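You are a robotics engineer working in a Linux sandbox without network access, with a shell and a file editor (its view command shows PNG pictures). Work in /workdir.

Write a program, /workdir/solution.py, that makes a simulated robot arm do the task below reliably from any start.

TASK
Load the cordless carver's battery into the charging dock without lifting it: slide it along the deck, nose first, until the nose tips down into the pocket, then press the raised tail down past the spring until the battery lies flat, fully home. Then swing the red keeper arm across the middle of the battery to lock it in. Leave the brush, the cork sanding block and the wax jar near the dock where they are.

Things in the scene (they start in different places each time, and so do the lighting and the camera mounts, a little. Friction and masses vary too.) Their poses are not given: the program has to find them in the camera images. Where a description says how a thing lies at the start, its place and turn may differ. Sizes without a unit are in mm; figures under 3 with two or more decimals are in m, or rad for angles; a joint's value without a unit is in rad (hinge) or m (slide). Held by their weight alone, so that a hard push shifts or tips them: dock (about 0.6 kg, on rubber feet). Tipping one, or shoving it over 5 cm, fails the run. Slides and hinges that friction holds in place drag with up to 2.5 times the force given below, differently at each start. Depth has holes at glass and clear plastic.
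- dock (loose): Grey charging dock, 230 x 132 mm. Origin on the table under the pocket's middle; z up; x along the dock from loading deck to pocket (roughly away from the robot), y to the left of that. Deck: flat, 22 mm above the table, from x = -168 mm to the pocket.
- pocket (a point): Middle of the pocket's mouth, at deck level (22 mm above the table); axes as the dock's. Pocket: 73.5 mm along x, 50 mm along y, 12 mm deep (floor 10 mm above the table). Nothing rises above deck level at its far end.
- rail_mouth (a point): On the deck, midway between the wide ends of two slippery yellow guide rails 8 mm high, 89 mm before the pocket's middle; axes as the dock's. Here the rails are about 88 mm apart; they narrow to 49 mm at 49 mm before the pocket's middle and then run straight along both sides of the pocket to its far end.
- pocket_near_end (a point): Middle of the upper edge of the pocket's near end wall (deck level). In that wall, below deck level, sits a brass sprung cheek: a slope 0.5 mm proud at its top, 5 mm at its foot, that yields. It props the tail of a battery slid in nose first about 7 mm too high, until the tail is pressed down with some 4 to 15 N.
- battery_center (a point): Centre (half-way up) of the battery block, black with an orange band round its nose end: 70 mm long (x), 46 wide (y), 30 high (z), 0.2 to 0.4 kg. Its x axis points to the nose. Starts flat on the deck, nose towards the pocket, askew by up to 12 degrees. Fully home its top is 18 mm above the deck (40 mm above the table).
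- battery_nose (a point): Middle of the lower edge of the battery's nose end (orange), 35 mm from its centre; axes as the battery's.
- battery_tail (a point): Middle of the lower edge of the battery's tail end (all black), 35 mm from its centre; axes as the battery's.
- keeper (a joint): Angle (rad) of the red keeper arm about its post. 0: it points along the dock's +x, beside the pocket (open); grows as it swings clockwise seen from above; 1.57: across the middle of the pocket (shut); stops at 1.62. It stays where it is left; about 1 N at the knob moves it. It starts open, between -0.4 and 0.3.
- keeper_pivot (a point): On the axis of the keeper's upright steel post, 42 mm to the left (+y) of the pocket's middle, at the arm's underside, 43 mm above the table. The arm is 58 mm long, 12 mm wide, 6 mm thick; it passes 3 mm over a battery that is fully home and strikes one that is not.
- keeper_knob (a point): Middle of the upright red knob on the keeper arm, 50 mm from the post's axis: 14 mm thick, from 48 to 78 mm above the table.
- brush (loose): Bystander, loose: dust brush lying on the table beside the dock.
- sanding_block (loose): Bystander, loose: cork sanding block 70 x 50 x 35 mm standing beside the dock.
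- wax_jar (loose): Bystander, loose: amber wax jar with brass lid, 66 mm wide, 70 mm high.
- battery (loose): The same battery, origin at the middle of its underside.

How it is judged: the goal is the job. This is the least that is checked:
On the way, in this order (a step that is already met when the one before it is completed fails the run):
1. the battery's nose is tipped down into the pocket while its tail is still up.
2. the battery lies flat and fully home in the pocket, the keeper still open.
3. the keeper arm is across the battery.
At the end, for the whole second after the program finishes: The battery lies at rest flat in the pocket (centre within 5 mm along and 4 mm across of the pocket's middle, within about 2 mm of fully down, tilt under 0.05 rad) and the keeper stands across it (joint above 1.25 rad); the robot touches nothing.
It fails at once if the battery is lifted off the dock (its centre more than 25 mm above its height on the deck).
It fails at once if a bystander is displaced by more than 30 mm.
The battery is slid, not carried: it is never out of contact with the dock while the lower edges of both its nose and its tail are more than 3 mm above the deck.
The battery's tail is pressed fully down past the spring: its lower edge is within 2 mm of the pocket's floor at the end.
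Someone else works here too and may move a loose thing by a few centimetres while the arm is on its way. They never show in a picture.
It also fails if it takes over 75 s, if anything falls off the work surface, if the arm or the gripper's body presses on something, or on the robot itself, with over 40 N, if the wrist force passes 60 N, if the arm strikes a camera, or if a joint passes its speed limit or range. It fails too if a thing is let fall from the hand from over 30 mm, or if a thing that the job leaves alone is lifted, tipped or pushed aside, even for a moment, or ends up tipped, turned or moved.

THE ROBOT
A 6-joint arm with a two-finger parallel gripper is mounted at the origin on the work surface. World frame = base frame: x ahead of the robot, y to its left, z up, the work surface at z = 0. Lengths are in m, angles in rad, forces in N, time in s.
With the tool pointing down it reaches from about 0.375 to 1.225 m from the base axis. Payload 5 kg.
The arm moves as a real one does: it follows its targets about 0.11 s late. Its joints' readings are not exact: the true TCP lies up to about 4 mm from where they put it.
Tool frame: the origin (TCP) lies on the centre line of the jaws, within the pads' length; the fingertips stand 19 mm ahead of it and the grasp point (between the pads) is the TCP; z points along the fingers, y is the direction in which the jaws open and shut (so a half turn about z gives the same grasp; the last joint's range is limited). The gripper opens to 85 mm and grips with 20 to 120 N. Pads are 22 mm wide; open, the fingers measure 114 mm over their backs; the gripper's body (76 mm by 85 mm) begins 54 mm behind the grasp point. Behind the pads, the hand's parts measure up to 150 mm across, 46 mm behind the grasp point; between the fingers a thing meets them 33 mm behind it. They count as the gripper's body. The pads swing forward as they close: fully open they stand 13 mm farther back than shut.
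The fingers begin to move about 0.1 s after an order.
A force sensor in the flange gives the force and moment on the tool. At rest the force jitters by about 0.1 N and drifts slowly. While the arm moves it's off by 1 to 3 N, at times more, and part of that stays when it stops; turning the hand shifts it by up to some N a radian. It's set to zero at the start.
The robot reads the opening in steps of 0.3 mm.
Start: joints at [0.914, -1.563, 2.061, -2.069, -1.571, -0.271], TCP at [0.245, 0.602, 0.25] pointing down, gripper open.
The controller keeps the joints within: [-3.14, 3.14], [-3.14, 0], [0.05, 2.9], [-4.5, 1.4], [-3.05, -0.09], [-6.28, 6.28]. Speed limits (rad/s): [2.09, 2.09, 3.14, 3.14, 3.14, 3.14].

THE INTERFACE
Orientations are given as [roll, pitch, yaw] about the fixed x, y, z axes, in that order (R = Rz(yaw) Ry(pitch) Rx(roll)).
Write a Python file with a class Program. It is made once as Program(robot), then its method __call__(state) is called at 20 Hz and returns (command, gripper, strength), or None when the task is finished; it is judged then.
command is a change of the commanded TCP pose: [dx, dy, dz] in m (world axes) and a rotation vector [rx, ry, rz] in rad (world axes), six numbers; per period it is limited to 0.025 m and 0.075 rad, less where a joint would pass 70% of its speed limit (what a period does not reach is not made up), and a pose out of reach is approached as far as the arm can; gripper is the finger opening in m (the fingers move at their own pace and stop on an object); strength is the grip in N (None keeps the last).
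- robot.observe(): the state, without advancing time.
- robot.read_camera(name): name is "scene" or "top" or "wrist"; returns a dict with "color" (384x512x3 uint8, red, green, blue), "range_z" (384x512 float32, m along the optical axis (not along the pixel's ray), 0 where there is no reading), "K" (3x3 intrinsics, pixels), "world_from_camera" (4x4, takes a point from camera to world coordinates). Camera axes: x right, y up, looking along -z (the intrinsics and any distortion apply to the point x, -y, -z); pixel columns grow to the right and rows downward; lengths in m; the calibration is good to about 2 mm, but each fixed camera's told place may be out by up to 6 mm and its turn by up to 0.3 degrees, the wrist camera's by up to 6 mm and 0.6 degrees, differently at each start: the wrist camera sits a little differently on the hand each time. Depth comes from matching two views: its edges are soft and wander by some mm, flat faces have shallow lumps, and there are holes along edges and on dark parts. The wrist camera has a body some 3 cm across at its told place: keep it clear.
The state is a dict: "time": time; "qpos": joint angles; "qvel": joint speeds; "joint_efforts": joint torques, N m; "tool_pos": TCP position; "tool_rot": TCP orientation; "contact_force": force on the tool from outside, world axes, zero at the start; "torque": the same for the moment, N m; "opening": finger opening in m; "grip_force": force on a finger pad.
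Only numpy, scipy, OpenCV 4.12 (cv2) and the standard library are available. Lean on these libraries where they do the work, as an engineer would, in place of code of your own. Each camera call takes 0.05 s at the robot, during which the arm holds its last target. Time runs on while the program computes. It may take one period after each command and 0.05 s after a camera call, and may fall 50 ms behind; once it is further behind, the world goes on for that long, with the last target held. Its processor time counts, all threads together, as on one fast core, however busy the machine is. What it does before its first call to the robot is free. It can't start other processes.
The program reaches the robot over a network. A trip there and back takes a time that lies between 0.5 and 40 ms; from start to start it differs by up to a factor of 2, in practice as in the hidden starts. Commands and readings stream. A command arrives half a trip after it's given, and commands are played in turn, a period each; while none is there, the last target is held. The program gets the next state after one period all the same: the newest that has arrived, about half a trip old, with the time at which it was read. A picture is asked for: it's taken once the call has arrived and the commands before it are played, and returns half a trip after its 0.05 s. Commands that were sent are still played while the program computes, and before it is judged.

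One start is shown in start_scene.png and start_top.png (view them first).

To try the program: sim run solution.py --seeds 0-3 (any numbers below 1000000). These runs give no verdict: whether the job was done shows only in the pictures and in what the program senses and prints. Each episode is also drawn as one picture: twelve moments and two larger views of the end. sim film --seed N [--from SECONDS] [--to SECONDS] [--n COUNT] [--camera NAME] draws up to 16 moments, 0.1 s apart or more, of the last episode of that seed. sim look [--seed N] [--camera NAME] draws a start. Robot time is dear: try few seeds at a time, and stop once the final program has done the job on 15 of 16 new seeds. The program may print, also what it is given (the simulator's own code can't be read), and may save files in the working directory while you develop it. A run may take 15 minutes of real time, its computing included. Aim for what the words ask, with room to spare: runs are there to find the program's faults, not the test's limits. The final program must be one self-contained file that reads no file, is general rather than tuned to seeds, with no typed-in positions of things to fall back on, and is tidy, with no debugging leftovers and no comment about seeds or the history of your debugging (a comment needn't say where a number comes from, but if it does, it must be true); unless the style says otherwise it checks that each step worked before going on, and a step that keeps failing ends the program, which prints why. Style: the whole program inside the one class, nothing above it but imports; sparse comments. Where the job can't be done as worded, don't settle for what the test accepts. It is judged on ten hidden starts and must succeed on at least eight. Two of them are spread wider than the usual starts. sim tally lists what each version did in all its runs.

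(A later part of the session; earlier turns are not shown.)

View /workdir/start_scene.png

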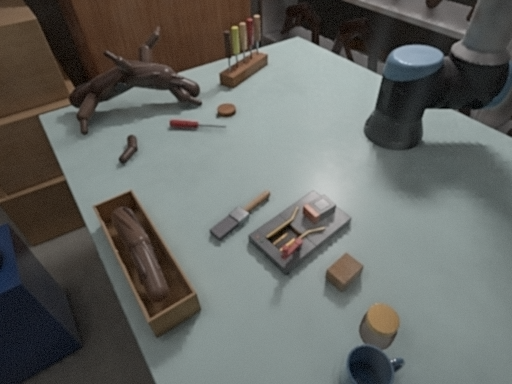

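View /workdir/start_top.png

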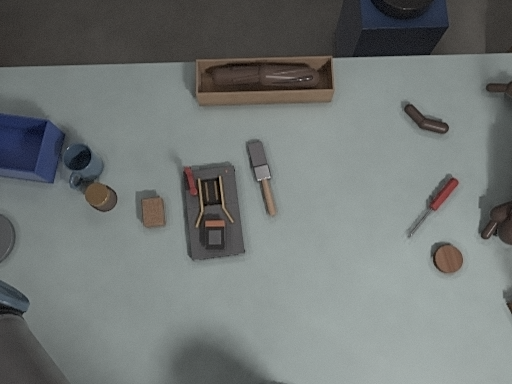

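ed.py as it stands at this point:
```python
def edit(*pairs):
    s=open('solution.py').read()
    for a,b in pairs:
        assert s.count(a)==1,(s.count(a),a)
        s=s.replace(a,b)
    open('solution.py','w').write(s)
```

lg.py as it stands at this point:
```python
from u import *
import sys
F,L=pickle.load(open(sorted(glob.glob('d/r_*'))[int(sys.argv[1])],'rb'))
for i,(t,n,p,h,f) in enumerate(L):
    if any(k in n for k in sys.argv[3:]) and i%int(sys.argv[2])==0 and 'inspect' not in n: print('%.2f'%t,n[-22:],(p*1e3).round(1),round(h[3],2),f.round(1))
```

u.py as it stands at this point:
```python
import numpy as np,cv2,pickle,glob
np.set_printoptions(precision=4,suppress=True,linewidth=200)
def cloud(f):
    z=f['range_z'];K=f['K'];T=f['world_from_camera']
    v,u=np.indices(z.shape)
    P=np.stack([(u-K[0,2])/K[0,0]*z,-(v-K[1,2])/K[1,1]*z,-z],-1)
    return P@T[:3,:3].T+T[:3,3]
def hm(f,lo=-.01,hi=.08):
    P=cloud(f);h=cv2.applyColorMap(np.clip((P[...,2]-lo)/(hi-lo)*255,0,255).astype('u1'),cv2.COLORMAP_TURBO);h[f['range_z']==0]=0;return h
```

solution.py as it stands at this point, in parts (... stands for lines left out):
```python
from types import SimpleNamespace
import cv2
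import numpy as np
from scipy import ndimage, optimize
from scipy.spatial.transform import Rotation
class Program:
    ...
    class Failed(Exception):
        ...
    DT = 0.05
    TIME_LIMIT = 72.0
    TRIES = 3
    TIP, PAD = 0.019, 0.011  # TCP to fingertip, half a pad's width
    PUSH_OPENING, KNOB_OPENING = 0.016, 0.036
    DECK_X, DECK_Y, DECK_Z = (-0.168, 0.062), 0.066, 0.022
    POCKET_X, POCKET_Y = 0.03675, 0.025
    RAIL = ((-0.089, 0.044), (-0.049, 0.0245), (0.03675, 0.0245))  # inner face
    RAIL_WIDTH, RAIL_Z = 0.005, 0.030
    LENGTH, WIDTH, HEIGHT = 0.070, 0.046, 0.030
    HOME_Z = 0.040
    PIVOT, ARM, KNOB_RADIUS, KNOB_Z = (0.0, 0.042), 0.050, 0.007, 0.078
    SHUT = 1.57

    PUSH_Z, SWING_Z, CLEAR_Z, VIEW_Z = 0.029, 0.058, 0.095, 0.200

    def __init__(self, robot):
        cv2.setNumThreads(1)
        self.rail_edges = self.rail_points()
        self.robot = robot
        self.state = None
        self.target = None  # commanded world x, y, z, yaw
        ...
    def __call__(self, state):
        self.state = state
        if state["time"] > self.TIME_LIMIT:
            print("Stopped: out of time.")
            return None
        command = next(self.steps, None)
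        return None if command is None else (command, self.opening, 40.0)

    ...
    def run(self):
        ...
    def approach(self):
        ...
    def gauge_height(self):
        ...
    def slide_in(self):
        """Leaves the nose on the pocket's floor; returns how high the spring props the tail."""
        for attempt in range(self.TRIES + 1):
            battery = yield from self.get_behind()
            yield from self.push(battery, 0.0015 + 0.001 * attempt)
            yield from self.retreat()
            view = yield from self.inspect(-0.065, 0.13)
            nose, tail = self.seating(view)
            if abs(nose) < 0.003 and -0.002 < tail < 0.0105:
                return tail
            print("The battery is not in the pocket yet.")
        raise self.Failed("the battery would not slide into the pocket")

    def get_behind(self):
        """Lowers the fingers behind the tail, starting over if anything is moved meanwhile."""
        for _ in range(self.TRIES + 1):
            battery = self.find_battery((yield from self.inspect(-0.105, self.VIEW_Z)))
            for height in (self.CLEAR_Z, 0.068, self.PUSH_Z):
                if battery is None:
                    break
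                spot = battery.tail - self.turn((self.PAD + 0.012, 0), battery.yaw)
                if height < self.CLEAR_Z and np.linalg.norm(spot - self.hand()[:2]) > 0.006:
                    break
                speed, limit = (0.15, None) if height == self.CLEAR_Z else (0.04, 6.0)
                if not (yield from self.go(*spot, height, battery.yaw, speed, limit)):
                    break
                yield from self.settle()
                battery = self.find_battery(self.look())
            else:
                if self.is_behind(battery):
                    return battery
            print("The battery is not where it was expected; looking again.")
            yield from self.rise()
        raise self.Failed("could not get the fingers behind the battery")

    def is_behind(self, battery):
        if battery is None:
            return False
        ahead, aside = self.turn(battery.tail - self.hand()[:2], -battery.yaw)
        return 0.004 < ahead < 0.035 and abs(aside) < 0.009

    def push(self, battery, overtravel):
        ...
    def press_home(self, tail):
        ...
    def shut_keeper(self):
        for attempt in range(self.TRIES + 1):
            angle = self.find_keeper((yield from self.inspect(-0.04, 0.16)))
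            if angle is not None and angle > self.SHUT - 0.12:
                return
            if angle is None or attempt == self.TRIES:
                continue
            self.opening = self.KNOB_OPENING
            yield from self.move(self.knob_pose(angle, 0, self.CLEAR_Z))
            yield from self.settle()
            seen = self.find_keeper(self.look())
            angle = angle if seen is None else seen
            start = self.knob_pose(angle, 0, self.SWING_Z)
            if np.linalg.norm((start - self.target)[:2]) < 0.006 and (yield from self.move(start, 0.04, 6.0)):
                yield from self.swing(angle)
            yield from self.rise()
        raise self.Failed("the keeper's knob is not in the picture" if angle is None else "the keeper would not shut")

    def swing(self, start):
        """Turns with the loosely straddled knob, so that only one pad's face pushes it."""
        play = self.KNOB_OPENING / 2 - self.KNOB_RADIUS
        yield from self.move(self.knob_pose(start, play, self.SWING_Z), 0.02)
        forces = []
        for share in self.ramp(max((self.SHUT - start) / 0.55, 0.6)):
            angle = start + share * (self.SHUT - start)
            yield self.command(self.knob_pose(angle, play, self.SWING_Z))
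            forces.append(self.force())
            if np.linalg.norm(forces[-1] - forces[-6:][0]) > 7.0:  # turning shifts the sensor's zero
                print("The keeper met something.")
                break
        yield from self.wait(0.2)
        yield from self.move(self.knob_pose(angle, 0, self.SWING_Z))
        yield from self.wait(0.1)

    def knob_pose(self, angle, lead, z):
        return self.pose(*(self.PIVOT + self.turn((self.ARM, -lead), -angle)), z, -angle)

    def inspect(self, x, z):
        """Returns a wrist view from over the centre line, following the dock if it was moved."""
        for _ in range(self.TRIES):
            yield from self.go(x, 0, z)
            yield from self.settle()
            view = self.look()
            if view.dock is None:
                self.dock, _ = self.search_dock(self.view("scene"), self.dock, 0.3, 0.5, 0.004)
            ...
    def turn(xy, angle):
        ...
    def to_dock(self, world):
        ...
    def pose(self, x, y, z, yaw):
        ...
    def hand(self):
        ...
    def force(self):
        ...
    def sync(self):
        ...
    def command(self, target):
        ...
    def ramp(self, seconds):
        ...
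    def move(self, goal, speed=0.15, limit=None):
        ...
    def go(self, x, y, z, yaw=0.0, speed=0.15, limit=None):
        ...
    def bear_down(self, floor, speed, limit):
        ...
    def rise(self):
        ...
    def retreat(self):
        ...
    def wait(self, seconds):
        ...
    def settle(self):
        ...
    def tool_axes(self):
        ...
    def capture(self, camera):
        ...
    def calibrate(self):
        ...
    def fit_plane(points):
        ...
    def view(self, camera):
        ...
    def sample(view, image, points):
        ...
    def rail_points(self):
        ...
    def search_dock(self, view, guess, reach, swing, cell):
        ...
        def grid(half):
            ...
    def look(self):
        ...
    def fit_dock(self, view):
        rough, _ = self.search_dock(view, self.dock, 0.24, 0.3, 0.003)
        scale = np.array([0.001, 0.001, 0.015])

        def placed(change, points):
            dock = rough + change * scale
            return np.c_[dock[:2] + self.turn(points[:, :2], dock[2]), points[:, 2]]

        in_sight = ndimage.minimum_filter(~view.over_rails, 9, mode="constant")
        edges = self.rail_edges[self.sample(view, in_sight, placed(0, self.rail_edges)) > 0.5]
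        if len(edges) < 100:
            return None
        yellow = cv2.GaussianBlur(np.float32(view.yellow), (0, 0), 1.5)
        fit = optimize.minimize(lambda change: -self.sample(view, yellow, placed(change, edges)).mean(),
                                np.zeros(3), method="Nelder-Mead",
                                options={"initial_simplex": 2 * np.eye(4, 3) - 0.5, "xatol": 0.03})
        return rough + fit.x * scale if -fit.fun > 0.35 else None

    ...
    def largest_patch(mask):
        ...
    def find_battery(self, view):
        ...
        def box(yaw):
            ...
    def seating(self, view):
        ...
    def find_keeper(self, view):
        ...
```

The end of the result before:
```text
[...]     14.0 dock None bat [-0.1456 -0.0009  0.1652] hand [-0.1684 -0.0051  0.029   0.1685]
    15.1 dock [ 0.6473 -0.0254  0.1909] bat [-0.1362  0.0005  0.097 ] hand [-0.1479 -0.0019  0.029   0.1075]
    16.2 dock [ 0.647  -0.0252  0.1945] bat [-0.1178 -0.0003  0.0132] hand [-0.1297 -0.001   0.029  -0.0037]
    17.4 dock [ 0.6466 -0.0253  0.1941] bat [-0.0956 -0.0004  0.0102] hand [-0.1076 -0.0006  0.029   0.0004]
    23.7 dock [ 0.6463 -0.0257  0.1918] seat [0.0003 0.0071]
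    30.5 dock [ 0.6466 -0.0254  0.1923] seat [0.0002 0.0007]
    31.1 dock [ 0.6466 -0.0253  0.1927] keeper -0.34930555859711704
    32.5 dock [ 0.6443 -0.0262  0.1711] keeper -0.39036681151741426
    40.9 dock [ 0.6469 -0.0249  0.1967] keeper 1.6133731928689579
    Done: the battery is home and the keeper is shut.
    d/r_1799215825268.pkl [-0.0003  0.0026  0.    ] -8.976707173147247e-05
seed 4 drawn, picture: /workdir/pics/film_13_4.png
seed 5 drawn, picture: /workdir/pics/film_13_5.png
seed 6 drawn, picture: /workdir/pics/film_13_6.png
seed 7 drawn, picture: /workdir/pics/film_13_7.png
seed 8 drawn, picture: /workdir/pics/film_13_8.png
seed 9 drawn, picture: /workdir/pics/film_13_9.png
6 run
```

```bash
cd /workdir; python3 - <<'E'
from ed import edit
edit(
('''            seen = self.find_keeper(self.look())
            angle = angle if seen is None else seen
            start = self.knob_pose(angle, 0, self.SWING_Z)
            if np.linalg.norm((start - self.target)[:2]) < 0.006 and (yield from self.move(start, 0.04, 6.0)):
''','''            seen = self.find_keeper(self.view("wrist"))
            if seen is None or abs(seen - angle) > 0.12:
                continue
            if (yield from self.move(self.knob_pose(angle, 0, self.SWING_Z), 0.04, 6.0)):
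'''),
('''            battery = yield from self.get_behind()
''','''            battery = yield from self.get_behind(jammed=attempt > 0)
'''),
('def get_behind(self):','def get_behind(self, jammed):'),
('''            for height in (self.CLEAR_Z, 0.068, self.PUSH_Z):
''','''            if battery is not None and battery.tail[0] < -0.1 and (jammed or self.is_astray(battery)):
                yield from self.square_up(battery)
                jammed = False
                continue
            for height in (self.CLEAR_Z, 0.068, self.PUSH_Z):
'''),
('''    def is_behind(''','''    def is_astray(self, battery):
        nose_y = battery.tail[1] + self.LENGTH * np.sin(battery.yaw)
        return abs(battery.tail[1]) > 0.015 or abs(nose_y) > 0.018 or abs(battery.yaw) > 0.3

    def square_up(self, battery):
        """Takes the battery by its sides and slides it back in front of the rails' mouth."""
        print("Sliding the battery back onto the centre line.")
        middle = battery.tail + self.turn((self.LENGTH / 2, 0), battery.yaw)
        z = self.RAIL_Z + 0.005
        self.opening = self.WIDTH + 0.028
        yield from self.go(*middle, self.CLEAR_Z, battery.yaw)
        yield from self.settle()
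        if (yield from self.go(*middle, z, battery.yaw, 0.05, 6.0)):
            self.opening = self.WIDTH - 0.004
            yield from self.wait(0.7)
            yield from self.go(self.RAIL[0][0] - self.LENGTH / 2, 0, z, 0, 0.03, 15.0)
            yield from self.wait(0.2)
            self.opening = self.WIDTH + 0.028
            yield from self.wait(0.6)
        yield from self.rise()
        self.opening = self.PUSH_OPENING

    def is_behind('''),
('self.opening, 40.0)','self.opening, 20.0)'),
)
E
cat > inj.py <<'E'

Base2=Program
class Program(Base2):
    off=np.zeros(3);k=None
    def __init__(s,robot):
        class W:
            def read_camera(_,n):
                f=dict(robot.read_camera(n));T=f['world_from_camera'].copy();T[:3,3]-=s.off;f['world_from_camera']=T;return f
        super().__init__(W());s.n=0
    def __call__(s,st):
        st=dict(st);st['tool_pos']=st['tool_pos']-s.off
        r=super().__call__(st)
        if r and MODE=='shift':
            if s.k is None and st['tool_pos'][2]<.19: s.k=0
            if s.k is not None and s.k<6:
                s.k+=1;d=np.array([.025,.035,0])/6;s.off=s.off+d;r=(r[0]+np.r_[d,0,0,0],)+r[1:]
        return r
    def push(s,b,o):
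        s.n+=1
        return super().push(b,-.006 if MODE=='shift' and s.n==1 else o)
    def slide_in(s):
        if MODE!='shift':
            b=s.find_battery((yield from s.inspect(-.105,.2)));m=b.tail+s.turn((.035,0),b.yaw)
            s.opening=.074;yield from s.go(*m,.095,b.yaw);yield from s.go(*m,.035,b.yaw)
            s.opening=.042;yield from s.wait(.7);yield from s.go(MODE[0],MODE[1],.035,MODE[2],.03);s.opening=.074;yield from s.wait(.7);yield from s.rise();s.opening=.016
        return (yield from super().slide_in())
E
t(){ (cat solution.py tail.py inj.py; echo "MODE=$1") > inj_run.py; sim run inj_run.py --seeds $2; }
t "'shift'" 10; t "(-.128,.028,-.1)" 11; t "(-.118,-.013,0.0)" 12
```

```text
seed 10: ran (60.63 s, 0.97 s of it while the program computed)
  peaks (forces smoothed over 0.04 s; joint_speed as a share of its limit): {'wrist_N': 21.79, 'joint_speed': 0.47}
  printed:
    4.0 dock [ 0.6177 -0.0815 -0.2405] bat [-0.1476 -0.0092  0.1401] hand [-0.1019 -0.0032  0.2     0.0037]
    10.1 dock [ 0.5923 -0.1165 -0.2394] 11.1 dock [ 0.5927 -0.1165 -0.2393] bat [-0.1476 -0.0083  0.1229] hand [-0.1054 -0.0001  0.2    -0.0002]
    12.5 dock [ 0.5933 -0.1177 -0.2507] bat [-0.149  -0.0093  0.1374] hand [-0.1711 -0.0121  0.095   0.1343]
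    13.8 dock [ 0.5924 -0.1182 -0.2584] bat [-0.1481 -0.0095  0.1418] hand [-0.1709 -0.0131  0.068   0.1452]
    15.3 dock [ 0.5924 -0.1179 -0.2566] bat [-0.148  -0.0104  0.1638] hand [-0.1708 -0.0127  0.029   0.14  ]
    16.5 dock [ 0.5927 -0.1174 -0.2515] bat [-0.1364 -0.0067  0.1019] hand [-0.1482 -0.0065  0.029   0.0967]
    17.7 dock [ 0.593  -0.117  -0.2451] bat [-0.1183  0.0005 -0.0091] hand [-0.1301  0.0018  0.029  -0.0064]
    18.9 dock [ 0.5929 -0.117  -0.2455] bat [-0.096  -0.0001  0.0014] hand [-0.1079  0.0012  0.029   0.0004]
    23.7 dock [ 0.5926 -0.1167 -0.2397] seat [-0.001   0.0126]
    The battery is not in the pocket yet.
    25.0 dock [ 0.5931 -0.1173 -0.2443] bat [-0.0429 -0.0001 -0.0048] hand [-0.1056 -0.      0.2     0.0046]
    26.3 dock [ 0.5925 -0.1166 -0.2406] bat [-0.0413 -0.     -0.0041] hand [-0.0653 -0.0002  0.095  -0.0086]
    27.5 dock [ 0.5926 -0.1167 -0.2415] bat [-0.0412  0.0003 -0.0117] hand [-0.0643  0.0001  0.068  -0.0032]
    29.0 dock [ 0.5916 -0.1165 -0.2421] bat [-0.0402  0.0003 -0.0112] hand [-0.0632  0.0005  0.029  -0.011 ]
    33.8 dock [ 0.593  -0.1169 -0.2399] seat [0.0002 0.0074]
    40.5 dock [ 0.5937 -0.1172 -0.2428] seat [0.0001 0.0005]
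    41.1 dock [ 0.5938 -0.117  -0.2414] keeper -0.276698093525047
    keeper -0.30216160812000636
    50.7 dock [ 0.5618 -0.121  -0.2891] 51.6 dock [ 0.5622 -0.1212 -0.2916] keeper 0.9226529563584173
    keeper 0.9220318365788849
    59.1 dock [ 0.5622 -0.121  -0.289 ] keeper 1.5413776212356838
    Done: the battery is home and the keeper is shut.
    d/r_1799216112599.pkl [-0.0039 -0.0033  0.    ] 0.00018584130219863326
seed 10 drawn, picture: /workdir/pics/film_14_10.png
1 run
seed 11: ran (55.26 s, 0.62 s of it while the program computed)
  peaks (forces smoothed over 0.04 s; joint_speed as a share of its limit): {'wrist_N': 21.13, 'joint_speed': 0.45}
  printed:
    3.9 dock [ 0.6338 -0.0366 -0.337 ] bat [-0.1536  0.009  -0.1404] hand [-0.1121 -0.0084  0.2     0.0212]
    9.9 dock [ 0.6329 -0.0362 -0.337 ] bat [-0.1526  0.01   -0.1652] hand [-0.1041 -0.      0.2     0.    ]
    15.6 dock [ 0.6331 -0.0363 -0.3366] bat [-0.1612  0.0302 -0.074 ] hand [-0.1052 -0.      0.2    -0.0004]
    Sliding the battery back onto the centre line.
    22.5 dock [ 0.6329 -0.0362 -0.3367] bat [-0.1598 -0.0003  0.0004] hand [-0.1048 -0.      0.2     0.0001]
    23.9 dock [ 0.6316 -0.037  -0.3445] bat [-0.16    0.0001 -0.0102] hand [-0.1818 -0.0005  0.095   0.0082]
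    25.1 dock [ 0.633  -0.0329 -0.2982] bat [-0.1601  0.0034 -0.0577] hand [-0.1829  0.0045  0.068  -0.0565]
    26.6 dock None bat [-0.1598  0.0034 -0.0555] hand [-0.1831  0.0048  0.029  -0.0577]
    28.3 dock [ 0.6338 -0.0365 -0.3312] bat [-0.1381 -0.0006  0.0195] hand [-0.1499 -0.0001  0.029   0.0086]
    29.4 dock [ 0.6336 -0.0362 -0.3317] bat [-0.1179  0.0002 -0.0009] hand [-0.1297  0.0004  0.029   0.0005]
    30.6 dock [ 0.6334 -0.0361 -0.3313] bat [-0.0961  0.0004 -0.0135] hand [-0.1078  0.0002  0.029  -0.0004]
    37.0 dock [ 0.6334 -0.0359 -0.3338] seat [0.0002 0.0066]
    43.6 dock [ 0.6336 -0.0356 -0.3321] seat [-0.0001  0.0005]
    44.2 dock [ 0.6337 -0.0357 -0.3328] keeper -0.28129010611081723
    keeper -0.3058482932497105
    53.8 dock [ 0.6333 -0.0355 -0.3315] keeper 1.5543269875684955
    Done: the battery is home and the keeper is shut.
    d/r_1799216154379.pkl [-0.0048  0.0018  0.    ] -6.305086276374439e-05
seed 11 drawn, picture: /workdir/pics/film_15_11.png
1 run
seed 12: ran (47.01 s, 0.87 s of it while the program computed)
  peaks (forces smoothed over 0.04 s; joint_speed as a share of its limit): {'wrist_N': 22.18, 'joint_speed': 0.45}
  printed:
    3.8 dock [ 0.6118  0.0162 -0.1334] bat [-0.1529 -0.0007  0.0973] hand [-0.1022 -0.0015  0.2     0.0544]
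    9.8 dock [ 0.6121  0.0162 -0.1331] bat [-0.1535 -0.0001  0.0843] hand [-0.1053 -0.      0.2    -0.0003]
    15.3 dock [ 0.612   0.0163 -0.1333] bat [-0.1534 -0.0125 -0.0062] hand [-0.1048 -0.0001  0.2     0.0002]
    16.6 dock [ 0.6119  0.0155 -0.134 ] bat [-0.1533 -0.0133  0.0205] hand [-0.1764 -0.0117  0.095  -0.0055]
    17.8 dock None bat [-0.1534 -0.0132  0.0185] hand [-0.1763 -0.0137  0.068   0.0205]
    19.4 dock None bat [-0.1533 -0.0131  0.0206] hand [-0.1764 -0.0136  0.029   0.0185]
    20.9 dock [ 0.6121  0.0163 -0.1277] bat [-0.1365 -0.0087 -0.0021] hand [-0.1482 -0.007   0.029   0.0045]
    22.1 dock [ 0.6121  0.0166 -0.1261] bat [-0.118  -0.0001 -0.0269] hand [-0.13    0.0017  0.029  -0.0016]
    23.3 dock [ 0.6121  0.0164 -0.1284] bat [-0.0963 -0.0004  0.0048] hand [-0.1079  0.0017  0.029   0.0024]
    29.6 dock [ 0.6119  0.0164 -0.132 ] seat [0.0002 0.007 ]
    36.4 dock [ 0.612   0.0168 -0.1325] seat [0.0002 0.0004]
    37.0 dock [ 0.6121  0.0168 -0.1319] keeper 0.28710408340617005
    keeper 0.2622621081962786
    45.6 dock [ 0.6116  0.0171 -0.1275] keeper 1.5409709858816947
    Done: the battery is home and the keeper is shut.
    d/r_1799216190895.pkl [ 0.0015 -0.0001  0.    ] -7.239321706824231e-05
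seed 12 drawn, picture: /workdir/pics/film_16_12.png
1 run
```

```bash
cd /workdir; python3 lg.py -3 2 shut_keeper | head -85; sim film --seed 10 --from 43 --to 49.5 --n 12 --camera wrist
```

```text
41.08 shut_keeper/move [-40.   -0.1 160. ] 0.0 [0. 0. 0.]
41.25 shut_keeper/move [-39.8  -0.  159.9] 0.02 [-0.4 -0.7  0.9]
41.35 shut_keeper/move [-37.    1.7 157.9] 0.05 [-1.2 -1.9  0.2]
41.45 shut_keeper/move [-29.9   6.1 152.8] 0.09 [-1.5 -0.7  0.8]
41.55 shut_keeper/move [-19.1  12.9 144.9] 0.14 [-1.4 -1.2 -0. ]
41.65 shut_keeper/move [ -5.9  21.3 135.2] 0.18 [ 0.1 -2.5 -0.6]
41.75 shut_keeper/move [  8.4  30.3 124.6] 0.22 [-0.3 -1.5  0.8]
41.85 shut_keeper/move [ 22.2  39.1 114.3] 0.26 [-1.4 -0.2  0.1]
41.95 shut_keeper/move [ 34.2  46.7 105.3] 0.27 [ 0.5 -0.6  0.7]
42.05 hut_keeper/settle/wait [42.8 52.3 98.8] 0.28 [-0.1  0.6  0.1]
42.15 hut_keeper/settle/wait [46.9 54.9 95.7] 0.28 [-0.4  0.2  0.7]
42.25 hut_keeper/settle/wait [47.9 55.5 95. ] 0.28 [-1.   0.1  0.6]
42.35 hut_keeper/settle/wait [48.1 55.6 95. ] 0.28 [-0.9 -0.7  0.8]
42.45 shut_keeper/move [48.1 55.6 95. ] 0.28 [0. 0. 0.]
42.61 shut_keeper/move [48.1 55.7 94.9] 0.28 [0.3 0.5 0.2]
42.71 shut_keeper/move [48.2 55.7 94. ] 0.28 [-0.2 -0.1  0.8]
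42.81 shut_keeper/move [48.2 55.7 91.3] 0.28 [0.  1.2 0.5]
42.91 shut_keeper/move [48.2 55.7 87.1] 0.28 [-0.2 -0.  -0.3]
43.01 shut_keeper/move [48.2 55.7 81.9] 0.28 [-0.1  0.5  0.9]
43.11 shut_keeper/move [48.1 55.7 76.3] 0.28 [-0.5  1.1  0.4]
43.21 shut_keeper/move [48.1 55.7 70.6] 0.28 [ 0.5  1.7 -0.4]
43.31 shut_keeper/move [48.1 55.7 65.5] 0.28 [0.2 1.1 0.1]
43.41 shut_keeper/move [48.1 55.7 61.4] 0.28 [0.  0.3 0.2]
43.51 shut_keeper/swing/move [48.  55.7 58.9] 0.28 [-0.1  0.7  0.1]
43.61 shut_keeper/swing/move [48.1 55.3 58.1] 0.28 [-0.2  0.4  0.2]
43.71 shut_keeper/swing/move [48.5 54.2 58. ] 0.28 [0.7 0.5 0.2]
43.81 shut_keeper/swing/move [49.1 52.1 58. ] 0.28 [ 0.5  0.7 -0. ]
43.91 shut_keeper/swing/move [49.8 49.6 58. ] 0.28 [-0.2  1.  -0.2]
44.01 shut_keeper/swing/move [50.5 47.3 58. ] 0.28 [-0.3  0.9 -0. ]
44.11 shut_keeper/swing [50.9 45.7 58. ] 0.27 [-0.6  1.6 -0.2]
44.21 shut_keeper/swing [51.1 45.2 58. ] 0.26 [0.1 2.9 0.4]
44.31 shut_keeper/swing [51.1 44.7 58. ] 0.24 [-0.2  3.1 -0. ]
44.41 shut_keeper/swing [51.2 43.9 58. ] 0.21 [0.3 2.3 0.1]
44.51 shut_keeper/swing [51.2 42.6 58. ] 0.17 [ 0.5  2.3 -0.5]
44.61 shut_keeper/swing [51.2 41.  58. ] 0.12 [1.8 3.7 0.8]
44.71 shut_keeper/swing [51.1 39.  58. ] 0.07 [1.2 2.8 0.2]
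44.81 shut_keeper/swing [50.9 36.7 58.1] 0.02 [ 3.2  4.2 -0. ]
44.91 shut_keeper/swing [50.6 34.  58. ] -0.04 [ 2.9  3.2 -0.9]
45.01 shut_keeper/swing [50.1 31.1 58.1] -0.11 [ 2.5  3.2 -1.4]
45.11 shut_keeper/swing [49.3 28.  58.1] -0.18 [ 3.3  3.3 -1.9]
45.21 shut_keeper/swing [48.2 24.8 58. ] -0.25 [ 1.7  2.7 -0.9]
45.31 shut_keeper/swing [46.9 21.4 58.1] -0.33 [ 3.7  3.1 -0.8]
45.41 shut_keeper/swing [45.2 18.  58. ] -0.4 [ 3.9  2.7 -1.6]
45.51 shut_keeper/swing [43.2 14.7 58. ] -0.48 [ 4.8  2.4 -0.4]
45.61 shut_keeper/swing [40.9 11.4 58. ] -0.57 [ 4.9  2.8 -1.9]
45.71 shut_keeper/swing [38.4  8.2 58. ] -0.65 [ 4.2  2.2 -1.6]
45.81 shut_keeper/swing [35.5  5.2 58. ] -0.73 [ 3.8  2.5 -1.5]
45.91 shut_keeper/swing [32.4  2.4 58. ] -0.81 [ 4.9  1.9 -1.5]
46.01 shut_keeper/swing [29.  -0.1 58. ] -0.89 [ 4.6  2.1 -0.9]
46.11 shut_keeper/swing [25.6 -2.3 58. ] -0.97 [ 5.8  0.8 -2.9]
46.21 shut_keeper/swing [22.  -4.1 58. ] -1.04 [ 5.7  0.1 -2.5]
46.31 shut_keeper/swing [18.4 -5.7 58. ] -1.12 [ 6.9  0.3 -2. ]
46.41 shut_keeper/swing [14.7 -7.  58. ] -1.18 [ 6.7  0.4 -1.7]
46.51 shut_keeper/swing [11.2 -7.9 58. ] -1.25 [ 6.9 -0.1 -1.3]
46.61 shut_keeper/swing [ 7.8 -8.5 58. ] -1.31 [ 7.3  0.2 -2.1]
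46.71 shut_keeper/swing [ 4.5 -8.9 58. ] -1.37 [ 7.7 -1.  -1.6]
46.81 shut_keeper/swing [ 1.4 -9.1 58. ] -1.42 [ 7.  -1.3 -1.7]
46.91 shut_keeper/swing [-1.3 -9.1 58. ] -1.46 [ 7.2 -1.2 -1.9]
47.01 shut_keeper/swing [-3.8 -9.  58. ] -1.5 [ 7.1 -1.8 -1.7]
47.11 shut_keeper/swing [-6.  -8.8 58. ] -1.53 [ 7.1 -1.5 -2.7]
47.21 shut_keeper/swing [-7.7 -8.6 58. ] -1.55 [ 7.1 -1.5 -1.3]
47.31 shut_keeper/swing [-9.1 -8.3 58. ] -1.57 [ 6.5 -1.6 -2.1]
47.41 shut_keeper/swing [-10.1  -8.2  58. ] -1.57 [ 6.5 -1.3 -2.2]
47.51 shut_keeper/swing/wait [-10.7  -8.   58. ] -1.57 [ 6.8 -1.9 -1.7]
47.61 shut_keeper/swing/wait [-10.9  -8.   58. ] -1.57 [ 6.8 -1.8 -2.3]
47.71 shut_keeper/swing/move [-10.9  -8.   58. ] -1.57 [ 7.  -2.1 -2.1]
47.81 shut_keeper/swing/move [-10.   -7.9  58. ] -1.57 [ 3.8 -1.8  0.5]
47.91 shut_keeper/swing/move [-6.3 -8.  58. ] -1.57 [ 3.8 -2.3 -0. ]
48.01 shut_keeper/swing/wait [-2. -8. 58.] -1.57 [ 4.1 -2.6  0.4]
48.11 shut_keeper/rise/move [-0.3 -8.  58. ] -1.57 [ 4.7 -1.5 -0.7]
48.21 shut_keeper/rise/move [-0.1 -8.  59.2] -1.57 [ 3.8 -2.  -0.9]
48.31 shut_keeper/rise/move [-0.2 -8.  64.9] -1.57 [ 4.5 -2.7 -1.2]
48.41 shut_keeper/rise/move [-0.  -8.  74.5] -1.57 [ 3.6 -1.9 -1.1]
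48.51 shut_keeper/rise/move [ 0.1 -8.  84.7] -1.57 [ 5.2 -1.6 -0.3]
51.73 shut_keeper/move [-40.4   0.1 160. ] -0.02 [ 0.1 -0.5  0. ]
51.83 shut_keeper/move [-39.8   0.1 159.5] -0.09 [-0.7  0.3  0.6]
51.93 shut_keeper/move [-36.8   0.2 156.8] -0.18 [-1.2 -1.5  0.6]
52.03 shut_keeper/move [-31.3   0.3 151.8] -0.3 [-1.  -0.8 -0.9]
52.13 shut_keeper/move [-23.6   0.6 144.7] -0.43 [ 0.4 -0.7  0.5]
52.23 shut_keeper/move [-14.4   0.8 136.3] -0.56 [ 2.1 -0.7  0.9]
52.33 shut_keeper/move [ -4.6   1.1 127.2] -0.68 [ 1.2 -0.9  1.1]
52.43 shut_keeper/move [  5.1   1.4 118.2] -0.79 [ 1.6 -1.5  0.9]
52.53 shut_keeper/move [ 14.2   1.6 109.8] -0.87 [ 2.  -1.7 -2.7]
52.63 shut_keeper/move [ 21.7   1.9 102.8] -0.92 [ 2.7  0.1 -0.7]
52.73 hut_keeper/settle/wait [27.   2.  97.9] -0.92 [ 1.5 -1.2 -0.5]
picture: /workdir/pics/part_0_10.png
```

View /workdir/pics/part_0_10.png

```bash
cd /workdir; python3 lg.py -3 2 swing | tail -28; python3 lg.py -3 1 push retreat | grep -B6 -A3 "retreat/move" | grep -B6 -A4 -m20 retreat/move | tail -22; python3 - <<'E'
from u import *
for n in sorted(glob.glob('d/r_*')):
    F,L=pickle.load(open(n,'rb'))
    i=[k for k,l in enumerate(L) if l[1]=='shut_keeper/swing/wait'][0]
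    j=[k for k,l in enumerate(L) if l[1]=='shut_keeper/swing'][0]
    f=np.array([l[4] for l in L])
    print(n,'end',f[i-6:i].mean(0)-f[i+9:i+14].mean(0),'start',f[j+3:j+9].mean(0)-f[j-10:j-4].mean(0),'touch',max(l[4][2] for l in L if 'gauge' in l[1]),'wall',min(l[4][0] for l in L if 'retreat' in l[1] or 'push' in l[1]))
E
```

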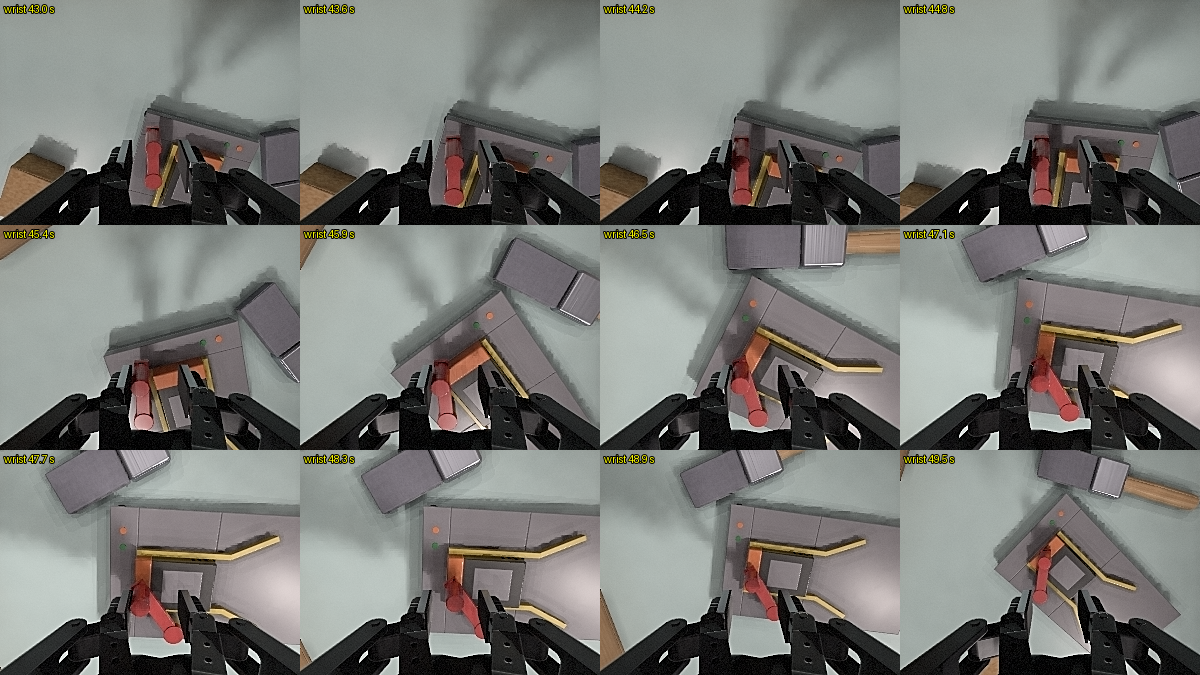

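```text
47.61 shut_keeper/swing/wait [-10.9  -8.   58. ] -1.57 [ 6.8 -1.8 -2.3]
47.71 shut_keeper/swing/move [-10.9  -8.   58. ] -1.57 [ 7.  -2.1 -2.1]
47.81 shut_keeper/swing/move [-10.   -7.9  58. ] -1.57 [ 3.8 -1.8  0.5]
47.91 shut_keeper/swing/move [-6.3 -8.  58. ] -1.57 [ 3.8 -2.3 -0. ]
48.01 shut_keeper/swing/wait [-2. -8. 58.] -1.57 [ 4.1 -2.6  0.4]
54.20 shut_keeper/swing/move [30.1  2.1 58.9] -0.92 [0.5 0.2 0.2]
54.30 shut_keeper/swing/move [29.9  1.9 58.1] -0.92 [1.2 0.5 0.3]
54.40 shut_keeper/swing/move [28.8  1.  58. ] -0.92 [0.6 0.1 0.2]
54.50 shut_keeper/swing/move [26.8 -0.4 58. ] -0.92 [ 0.5 -0.3  0.3]
54.60 shut_keeper/swing/move [24.6 -2.1 58. ] -0.92 [ 1.  -0.2  0.4]
54.70 shut_keeper/swing [22.7 -3.5 58. ] -0.93 [ 1.   0.4 -0. ]
54.80 shut_keeper/swing [21.6 -4.3 58. ] -0.95 [ 0.5  0.6 -0.3]
54.90 shut_keeper/swing [20.9 -4.7 58. ] -1.0 [2.5 2.2 0.1]
55.00 shut_keeper/swing [19.5 -5.3 58.1] -1.06 [ 2.9  1.4 -0.1]
55.10 shut_keeper/swing [17.2 -6.2 58.1] -1.13 [ 3.   0.8 -1.3]
55.20 shut_keeper/swing [14.1 -7.2 58.1] -1.21 [ 2.7 -1.3 -0.9]
55.30 shut_keeper/swing [10.5 -8.1 58.1] -1.29 [ 3.1  0.4 -2.9]
55.40 shut_keeper/swing [ 6.5 -8.8 58.1] -1.37 [ 4.  -0.6 -1.8]
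55.50 shut_keeper/swing [ 2.4 -9.1 58.1] -1.44 [ 3.7 -1.5 -2.1]
55.60 shut_keeper/swing [-1.4 -9.2 58.1] -1.5 [ 3.9 -2.4 -1.3]
55.70 shut_keeper/swing [-4.9 -9.  58.1] -1.54 [ 3.3 -1.8 -2.1]
55.80 shut_keeper/swing [-7.7 -8.6 58.1] -1.57 [ 2.7 -3.  -1.9]
55.90 shut_keeper/swing/wait [-9.7 -8.3 58.1] -1.57 [ 3.5 -3.2 -1.1]
56.00 shut_keeper/swing/wait [-10.6  -8.1  58.1] -1.57 [ 3.8 -2.9 -1.3]
56.10 shut_keeper/swing/move [-10.8  -8.1  58.1] -1.57 [ 4.  -2.9 -1.2]
56.20 shut_keeper/swing/move [-10.7  -8.   58. ] -1.57 [ 2.3 -1.8 -0.2]
56.30 shut_keeper/swing/move [-8.4 -8.  58. ] -1.57 [ 1.6 -1.6 -0.4]
56.40 shut_keeper/swing/wait [-4. -8. 58.] -1.57 [ 1.4 -1.7 -0.9]
21.82 /slide_in/retreat/move [-51.7   1.2  29. ] 0.0 [ 0.6 -0.2 -0.2]
21.87 /slide_in/retreat/move [-52.2   1.2  29. ] 0.0 [0.3 0.1 0. ]
21.92 /slide_in/retreat/move [-53.    1.2  29. ] 0.0 [ 1.1 -0.4  0. ]
21.97 /slide_in/retreat/wait [-53.8   1.2  29. ] 0.0 [ 0.8 -0.1 -0.3]
22.02 /slide_in/retreat/wait [-54.5   1.2  29. ] 0.0 [ 1.  -0.1 -1. ]
22.07 /slide_in/retreat/wait [-54.9   1.3  29. ] 0.0 [ 0.9 -0.1 -0.5]
--
31.40 slide_in/slide_in/push [-44.9   0.2  29. ] 0.0 [-0.3  0.1 -0.1]
31.45 slide_in/slide_in/push [-44.6   0.2  29. ] 0.0 [-0.5  0.5 -0.3]
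31.50 slide_in/slide_in/push [-44.3   0.2  29. ] 0.0 [-0.7  0.2 -0.5]
31.55 slide_in/slide_in/push [-44.1   0.2  29. ] 0.0 [-0.5  0.1 -0.2]
31.60 slide_in/slide_in/push [-43.9   0.2  29. ] 0.0 [-0.1  0.1 -0.7]
31.65 slide_in/slide_in/push [-43.6   0.2  29. ] 0.0 [-0.4  0.4  0.1]
31.70 /slide_in/retreat/move [-43.4   0.2  29. ] 0.0 [-0.5  0.6 -0.6]
31.75 /slide_in/retreat/move [-43.1   0.2  29. ] 0.0 [-1.   0.2 -0.2]
31.80 /slide_in/retreat/move [-43.1   0.2  28.9] 0.0 [-1.7 -0.1  0.3]
31.85 /slide_in/retreat/move [-43.3   0.2  29. ] 0.0 [-0.   0.5 -0. ]
31.90 /slide_in/retreat/move [-43.7   0.1  29. ] 0.0 [ 0.1  0.5 -0.3]
31.95 /slide_in/retreat/move [-44.5   0.2  29. ] 0.0 [ 0.7 -0.3  0. ]
32.00 /slide_in/retreat/wait [-45.3   0.2  29. ] 0.0 [ 0.7  0.4 -0.3]
32.05 /slide_in/retreat/wait [-46.    0.2  29. ] 0.0 [ 0.6  0.4 -0.7]
32.10 /slide_in/retreat/wait [-46.4   0.2  29. ] 0.0 [ 0.2 -0.   0. ]
Traceback (most recent call last):
  File "<stdin>", line 4, in <module>
IndexError: list index out of range
```

```bash
cd /workdir; python3 - <<'E'
from ed import edit
s=open('solution.py').read()
old=s[s.index('    def swing('):s.index('    def knob_pose(')]
edit((old,'''    def swing(self, start):
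        """Turns with the loosely straddled knob, so that only one pad's face pushes it.

        The pad sinks as it goes: its friction then holds the dock down instead of dragging it.
        """
        high, low = self.SWING_Z
        play = self.KNOB_OPENING / 2 - self.KNOB_RADIUS
        yield from self.move(self.knob_pose(start - 0.06, play, high), 0.02)
        forces = []
        for share in self.ramp(max((self.SHUT - start) / 0.45, 1.0)):
            angle = np.interp(share, (0, 1), (start - 0.06, self.SHUT))
            z = high + share * (low - high)
            yield self.command(self.knob_pose(angle, play, z))
            forces.append(self.force())
            if np.linalg.norm(forces[-1] - forces[-6:][0]) > 9.0:  # a jump: turning shifts the sensor's zero
                print("The keeper met something.")
                break
        yield from self.wait(0.2)
        yield from self.move(self.knob_pose(angle, 0, z))
        yield from self.wait(0.1)

'''),
('''    PUSH_Z, SWING_Z, CLEAR_Z, VIEW_Z = 0.029, 0.058, 0.095, 0.200
''','''    PUSH_Z, CLEAR_Z, VIEW_Z = 0.029, 0.095, 0.200
    SWING_Z = (0.069, 0.052)
'''),
('self.knob_pose(angle, 0, self.SWING_Z), 0.04','self.knob_pose(angle, 0, self.SWING_Z[0]), 0.04'),
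('len(edges) < 100','len(edges) < 130'),
)
E
cat solution.py tail.py > dbg.py; sim run dbg.py --seeds 10; python3 lg.py -1 4 swing
cat > st.py <<'E'
from u import *
for n in sorted(glob.glob('d/r_*'))[1:]:
    F,L=pickle.load(open(n,'rb'))
    i=[k for k,l in enumerate(L) if l[1]=='shut_keeper/swing/wait'][0]
    f=np.array([l[4] for l in L])
    print(n,'swing end',(f[i-8:i].mean(0)-f[i+9:i+14].mean(0)).round(1),'touch %.1f'%max(l[4][2] for l in L if 'gauge' in l[1]),'wall %.1f'%min(l[4][0] for l in L if 'retreat' in l[1] or 'push' in l[1]))
E
python3 st.py
```

```text
seed 10: ran (42.91 s, 0.68 s of it while the program computed)
  peaks (forces smoothed over 0.04 s; joint_speed as a share of its limit): {'wrist_N': 20.76, 'joint_speed': 0.47}
  printed:
    4.1 dock [ 0.6176 -0.0816 -0.2401] bat [-0.1479 -0.0091  0.1334] hand [-0.1019 -0.0031  0.2     0.0033]
    10.0 dock [ 0.6177 -0.0815 -0.2393] bat [-0.1473 -0.0083  0.1211] hand [-0.105  -0.      0.2    -0.0008]
    11.4 dock [ 0.6183 -0.0824 -0.2465] bat [-0.1486 -0.0091  0.1322] hand [-0.1709 -0.0116  0.095   0.1282]
    12.6 dock [ 0.6171 -0.0836 -0.2651] bat [-0.1477 -0.0107  0.1631] hand [-0.1704 -0.0138  0.068   0.1508]
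    14.1 dock None bat [-0.148  -0.0102  0.1491] hand [-0.1704 -0.0144  0.029   0.1631]
    15.3 dock [ 0.6182 -0.0822 -0.2463] bat [-0.1368 -0.0066  0.0824] hand [-0.1487 -0.0067  0.029   0.0737]
    16.5 dock [ 0.6179 -0.0822 -0.2463] bat [-0.1179  0.0007 -0.0107] hand [-0.1297  0.0009  0.029  -0.    ]
    17.7 dock [ 0.6178 -0.0821 -0.2462] bat [-0.096  -0.0005  0.0051] hand [-0.1079  0.0002  0.029  -0.0002]
    24.0 dock [ 0.6179 -0.0818 -0.2396] seat [0.0002 0.0074]
    30.9 dock [ 0.6188 -0.0823 -0.2427] seat [0.0001 0.0005]
    31.5 dock [ 0.6188 -0.0821 -0.2407] keeper -0.26793507779390785
    keeper -0.2945764214757517
    41.5 dock [ 0.6183 -0.082  -0.2415] keeper 1.5308973561158794
    Done: the battery is home and the keeper is shut.
    d/r_1799216815970.pkl [-0.0038 -0.0034  0.    ] -9.037918909110543e-05
seed 10 drawn, picture: /workdir/pics/film_17_10.png
1 run
33.75 shut_keeper/swing/move [48.3 54.9 69.1] 0.29 [0.7 0.7 0.1]
33.95 shut_keeper/swing/move [49.6 51.3 69. ] 0.33 [ 0.1  0.7 -0.1]
34.15 shut_keeper/swing [50.8 48.  69. ] 0.32 [0.1 0.1 0.2]
34.35 shut_keeper/swing [50.9 47.1 68.9] 0.29 [ 0.1  1.  -0.1]
34.55 shut_keeper/swing [51.1 45.4 68.6] 0.23 [-0.8  1.6  1. ]
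34.75 shut_keeper/swing [51.2 42.5 68.1] 0.16 [0.5 2.5 1.6]
34.95 shut_keeper/swing [51.1 38.6 67.5] 0.07 [-0.3  3.3  1.5]
35.15 shut_keeper/swing [50.6 33.8 66.7] -0.04 [0.6 2.1 1.6]
35.35 shut_keeper/swing [49.5 28.5 65.7] -0.15 [1.6 3.7 1.7]
35.55 shut_keeper/swing [47.5 22.7 64.7] -0.28 [2.3 2.9 1.7]
35.75 shut_keeper/swing [44.7 16.8 63.5] -0.41 [2.5 2.6 0.7]
35.95 shut_keeper/swing [40.9 11.1 62.4] -0.55 [4.3 2.5 1.5]
36.15 shut_keeper/swing [36.3  5.8 61.1] -0.69 [4.6 1.8 2.5]
36.35 shut_keeper/swing [31.   1.1 59.9] -0.83 [5.5 1.9 1.1]
36.55 shut_keeper/swing [25.1 -2.7 58.7] -0.96 [5.8 1.6 1.7]
36.75 shut_keeper/swing [19.  -5.6 57.5] -1.09 [6.8 0.3 1.5]
36.95 shut_keeper/swing [12.9 -7.6 56.4] -1.21 [6.  0.1 2. ]
37.15 shut_keeper/swing [ 7.1 -8.7 55.4] -1.31 [ 6.4 -0.7  1.7]
37.35 shut_keeper/swing [ 1.8 -9.2 54.5] -1.4 [ 6.5 -0.8  2. ]
37.55 shut_keeper/swing [-2.7 -9.1 53.7] -1.48 [ 7.9 -0.8  2.2]
37.75 shut_keeper/swing [-6.3 -8.8 53. ] -1.53 [ 7.3 -1.   0.9]
37.95 shut_keeper/swing [-8.9 -8.4 52.6] -1.56 [ 7.  -1.   1.4]
38.15 shut_keeper/swing/wait [-10.3  -8.1  52.3] -1.57 [ 6.6 -2.2  2. ]
38.35 shut_keeper/swing/move [-10.6  -8.1  52.3] -1.57 [ 7.2 -1.6  1.4]
38.55 shut_keeper/swing/move [-8.4 -8.  52. ] -1.57 [ 4.4 -1.8  0.3]
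d/r_1799215795882.pkl swing end [ 1.4  1.  -0.6] touch 7.7 wall -5.3
d/r_1799215796226.pkl swing end [ 1.4  0.8 -0.4] touch 6.8 wall -5.1
d/r_1799215796819.pkl swing end [ 2.4 -1.6 -0.9] touch 8.4 wall -4.8
d/r_1799215797155.pkl swing end [ 2.5  1.  -1.1] touch 6.4 wall -3.4
d/r_1799215824836.pkl swing end [ 1.   1.1 -0.3] touch 9.1 wall -5.9
d/r_1799215825268.pkl swing end [ 2.3  1.1 -0.7] touch 9.9 wall -4.4
d/r_1799216112599.pkl swing end [ 2.7  0.8 -2. ] touch 4.5 wall -1.7
d/r_1799216154379.pkl swing end [ 2.6 -1.5 -0.3] touch 7.6 wall -1.7
d/r_1799216190895.pkl swing end [ 1.9 -0.7 -0.2] touch 9.0 wall -4.4
d/r_1799216815970.pkl swing end [2.3 0.3 1.9] touch 7.5 wall -3.9
```

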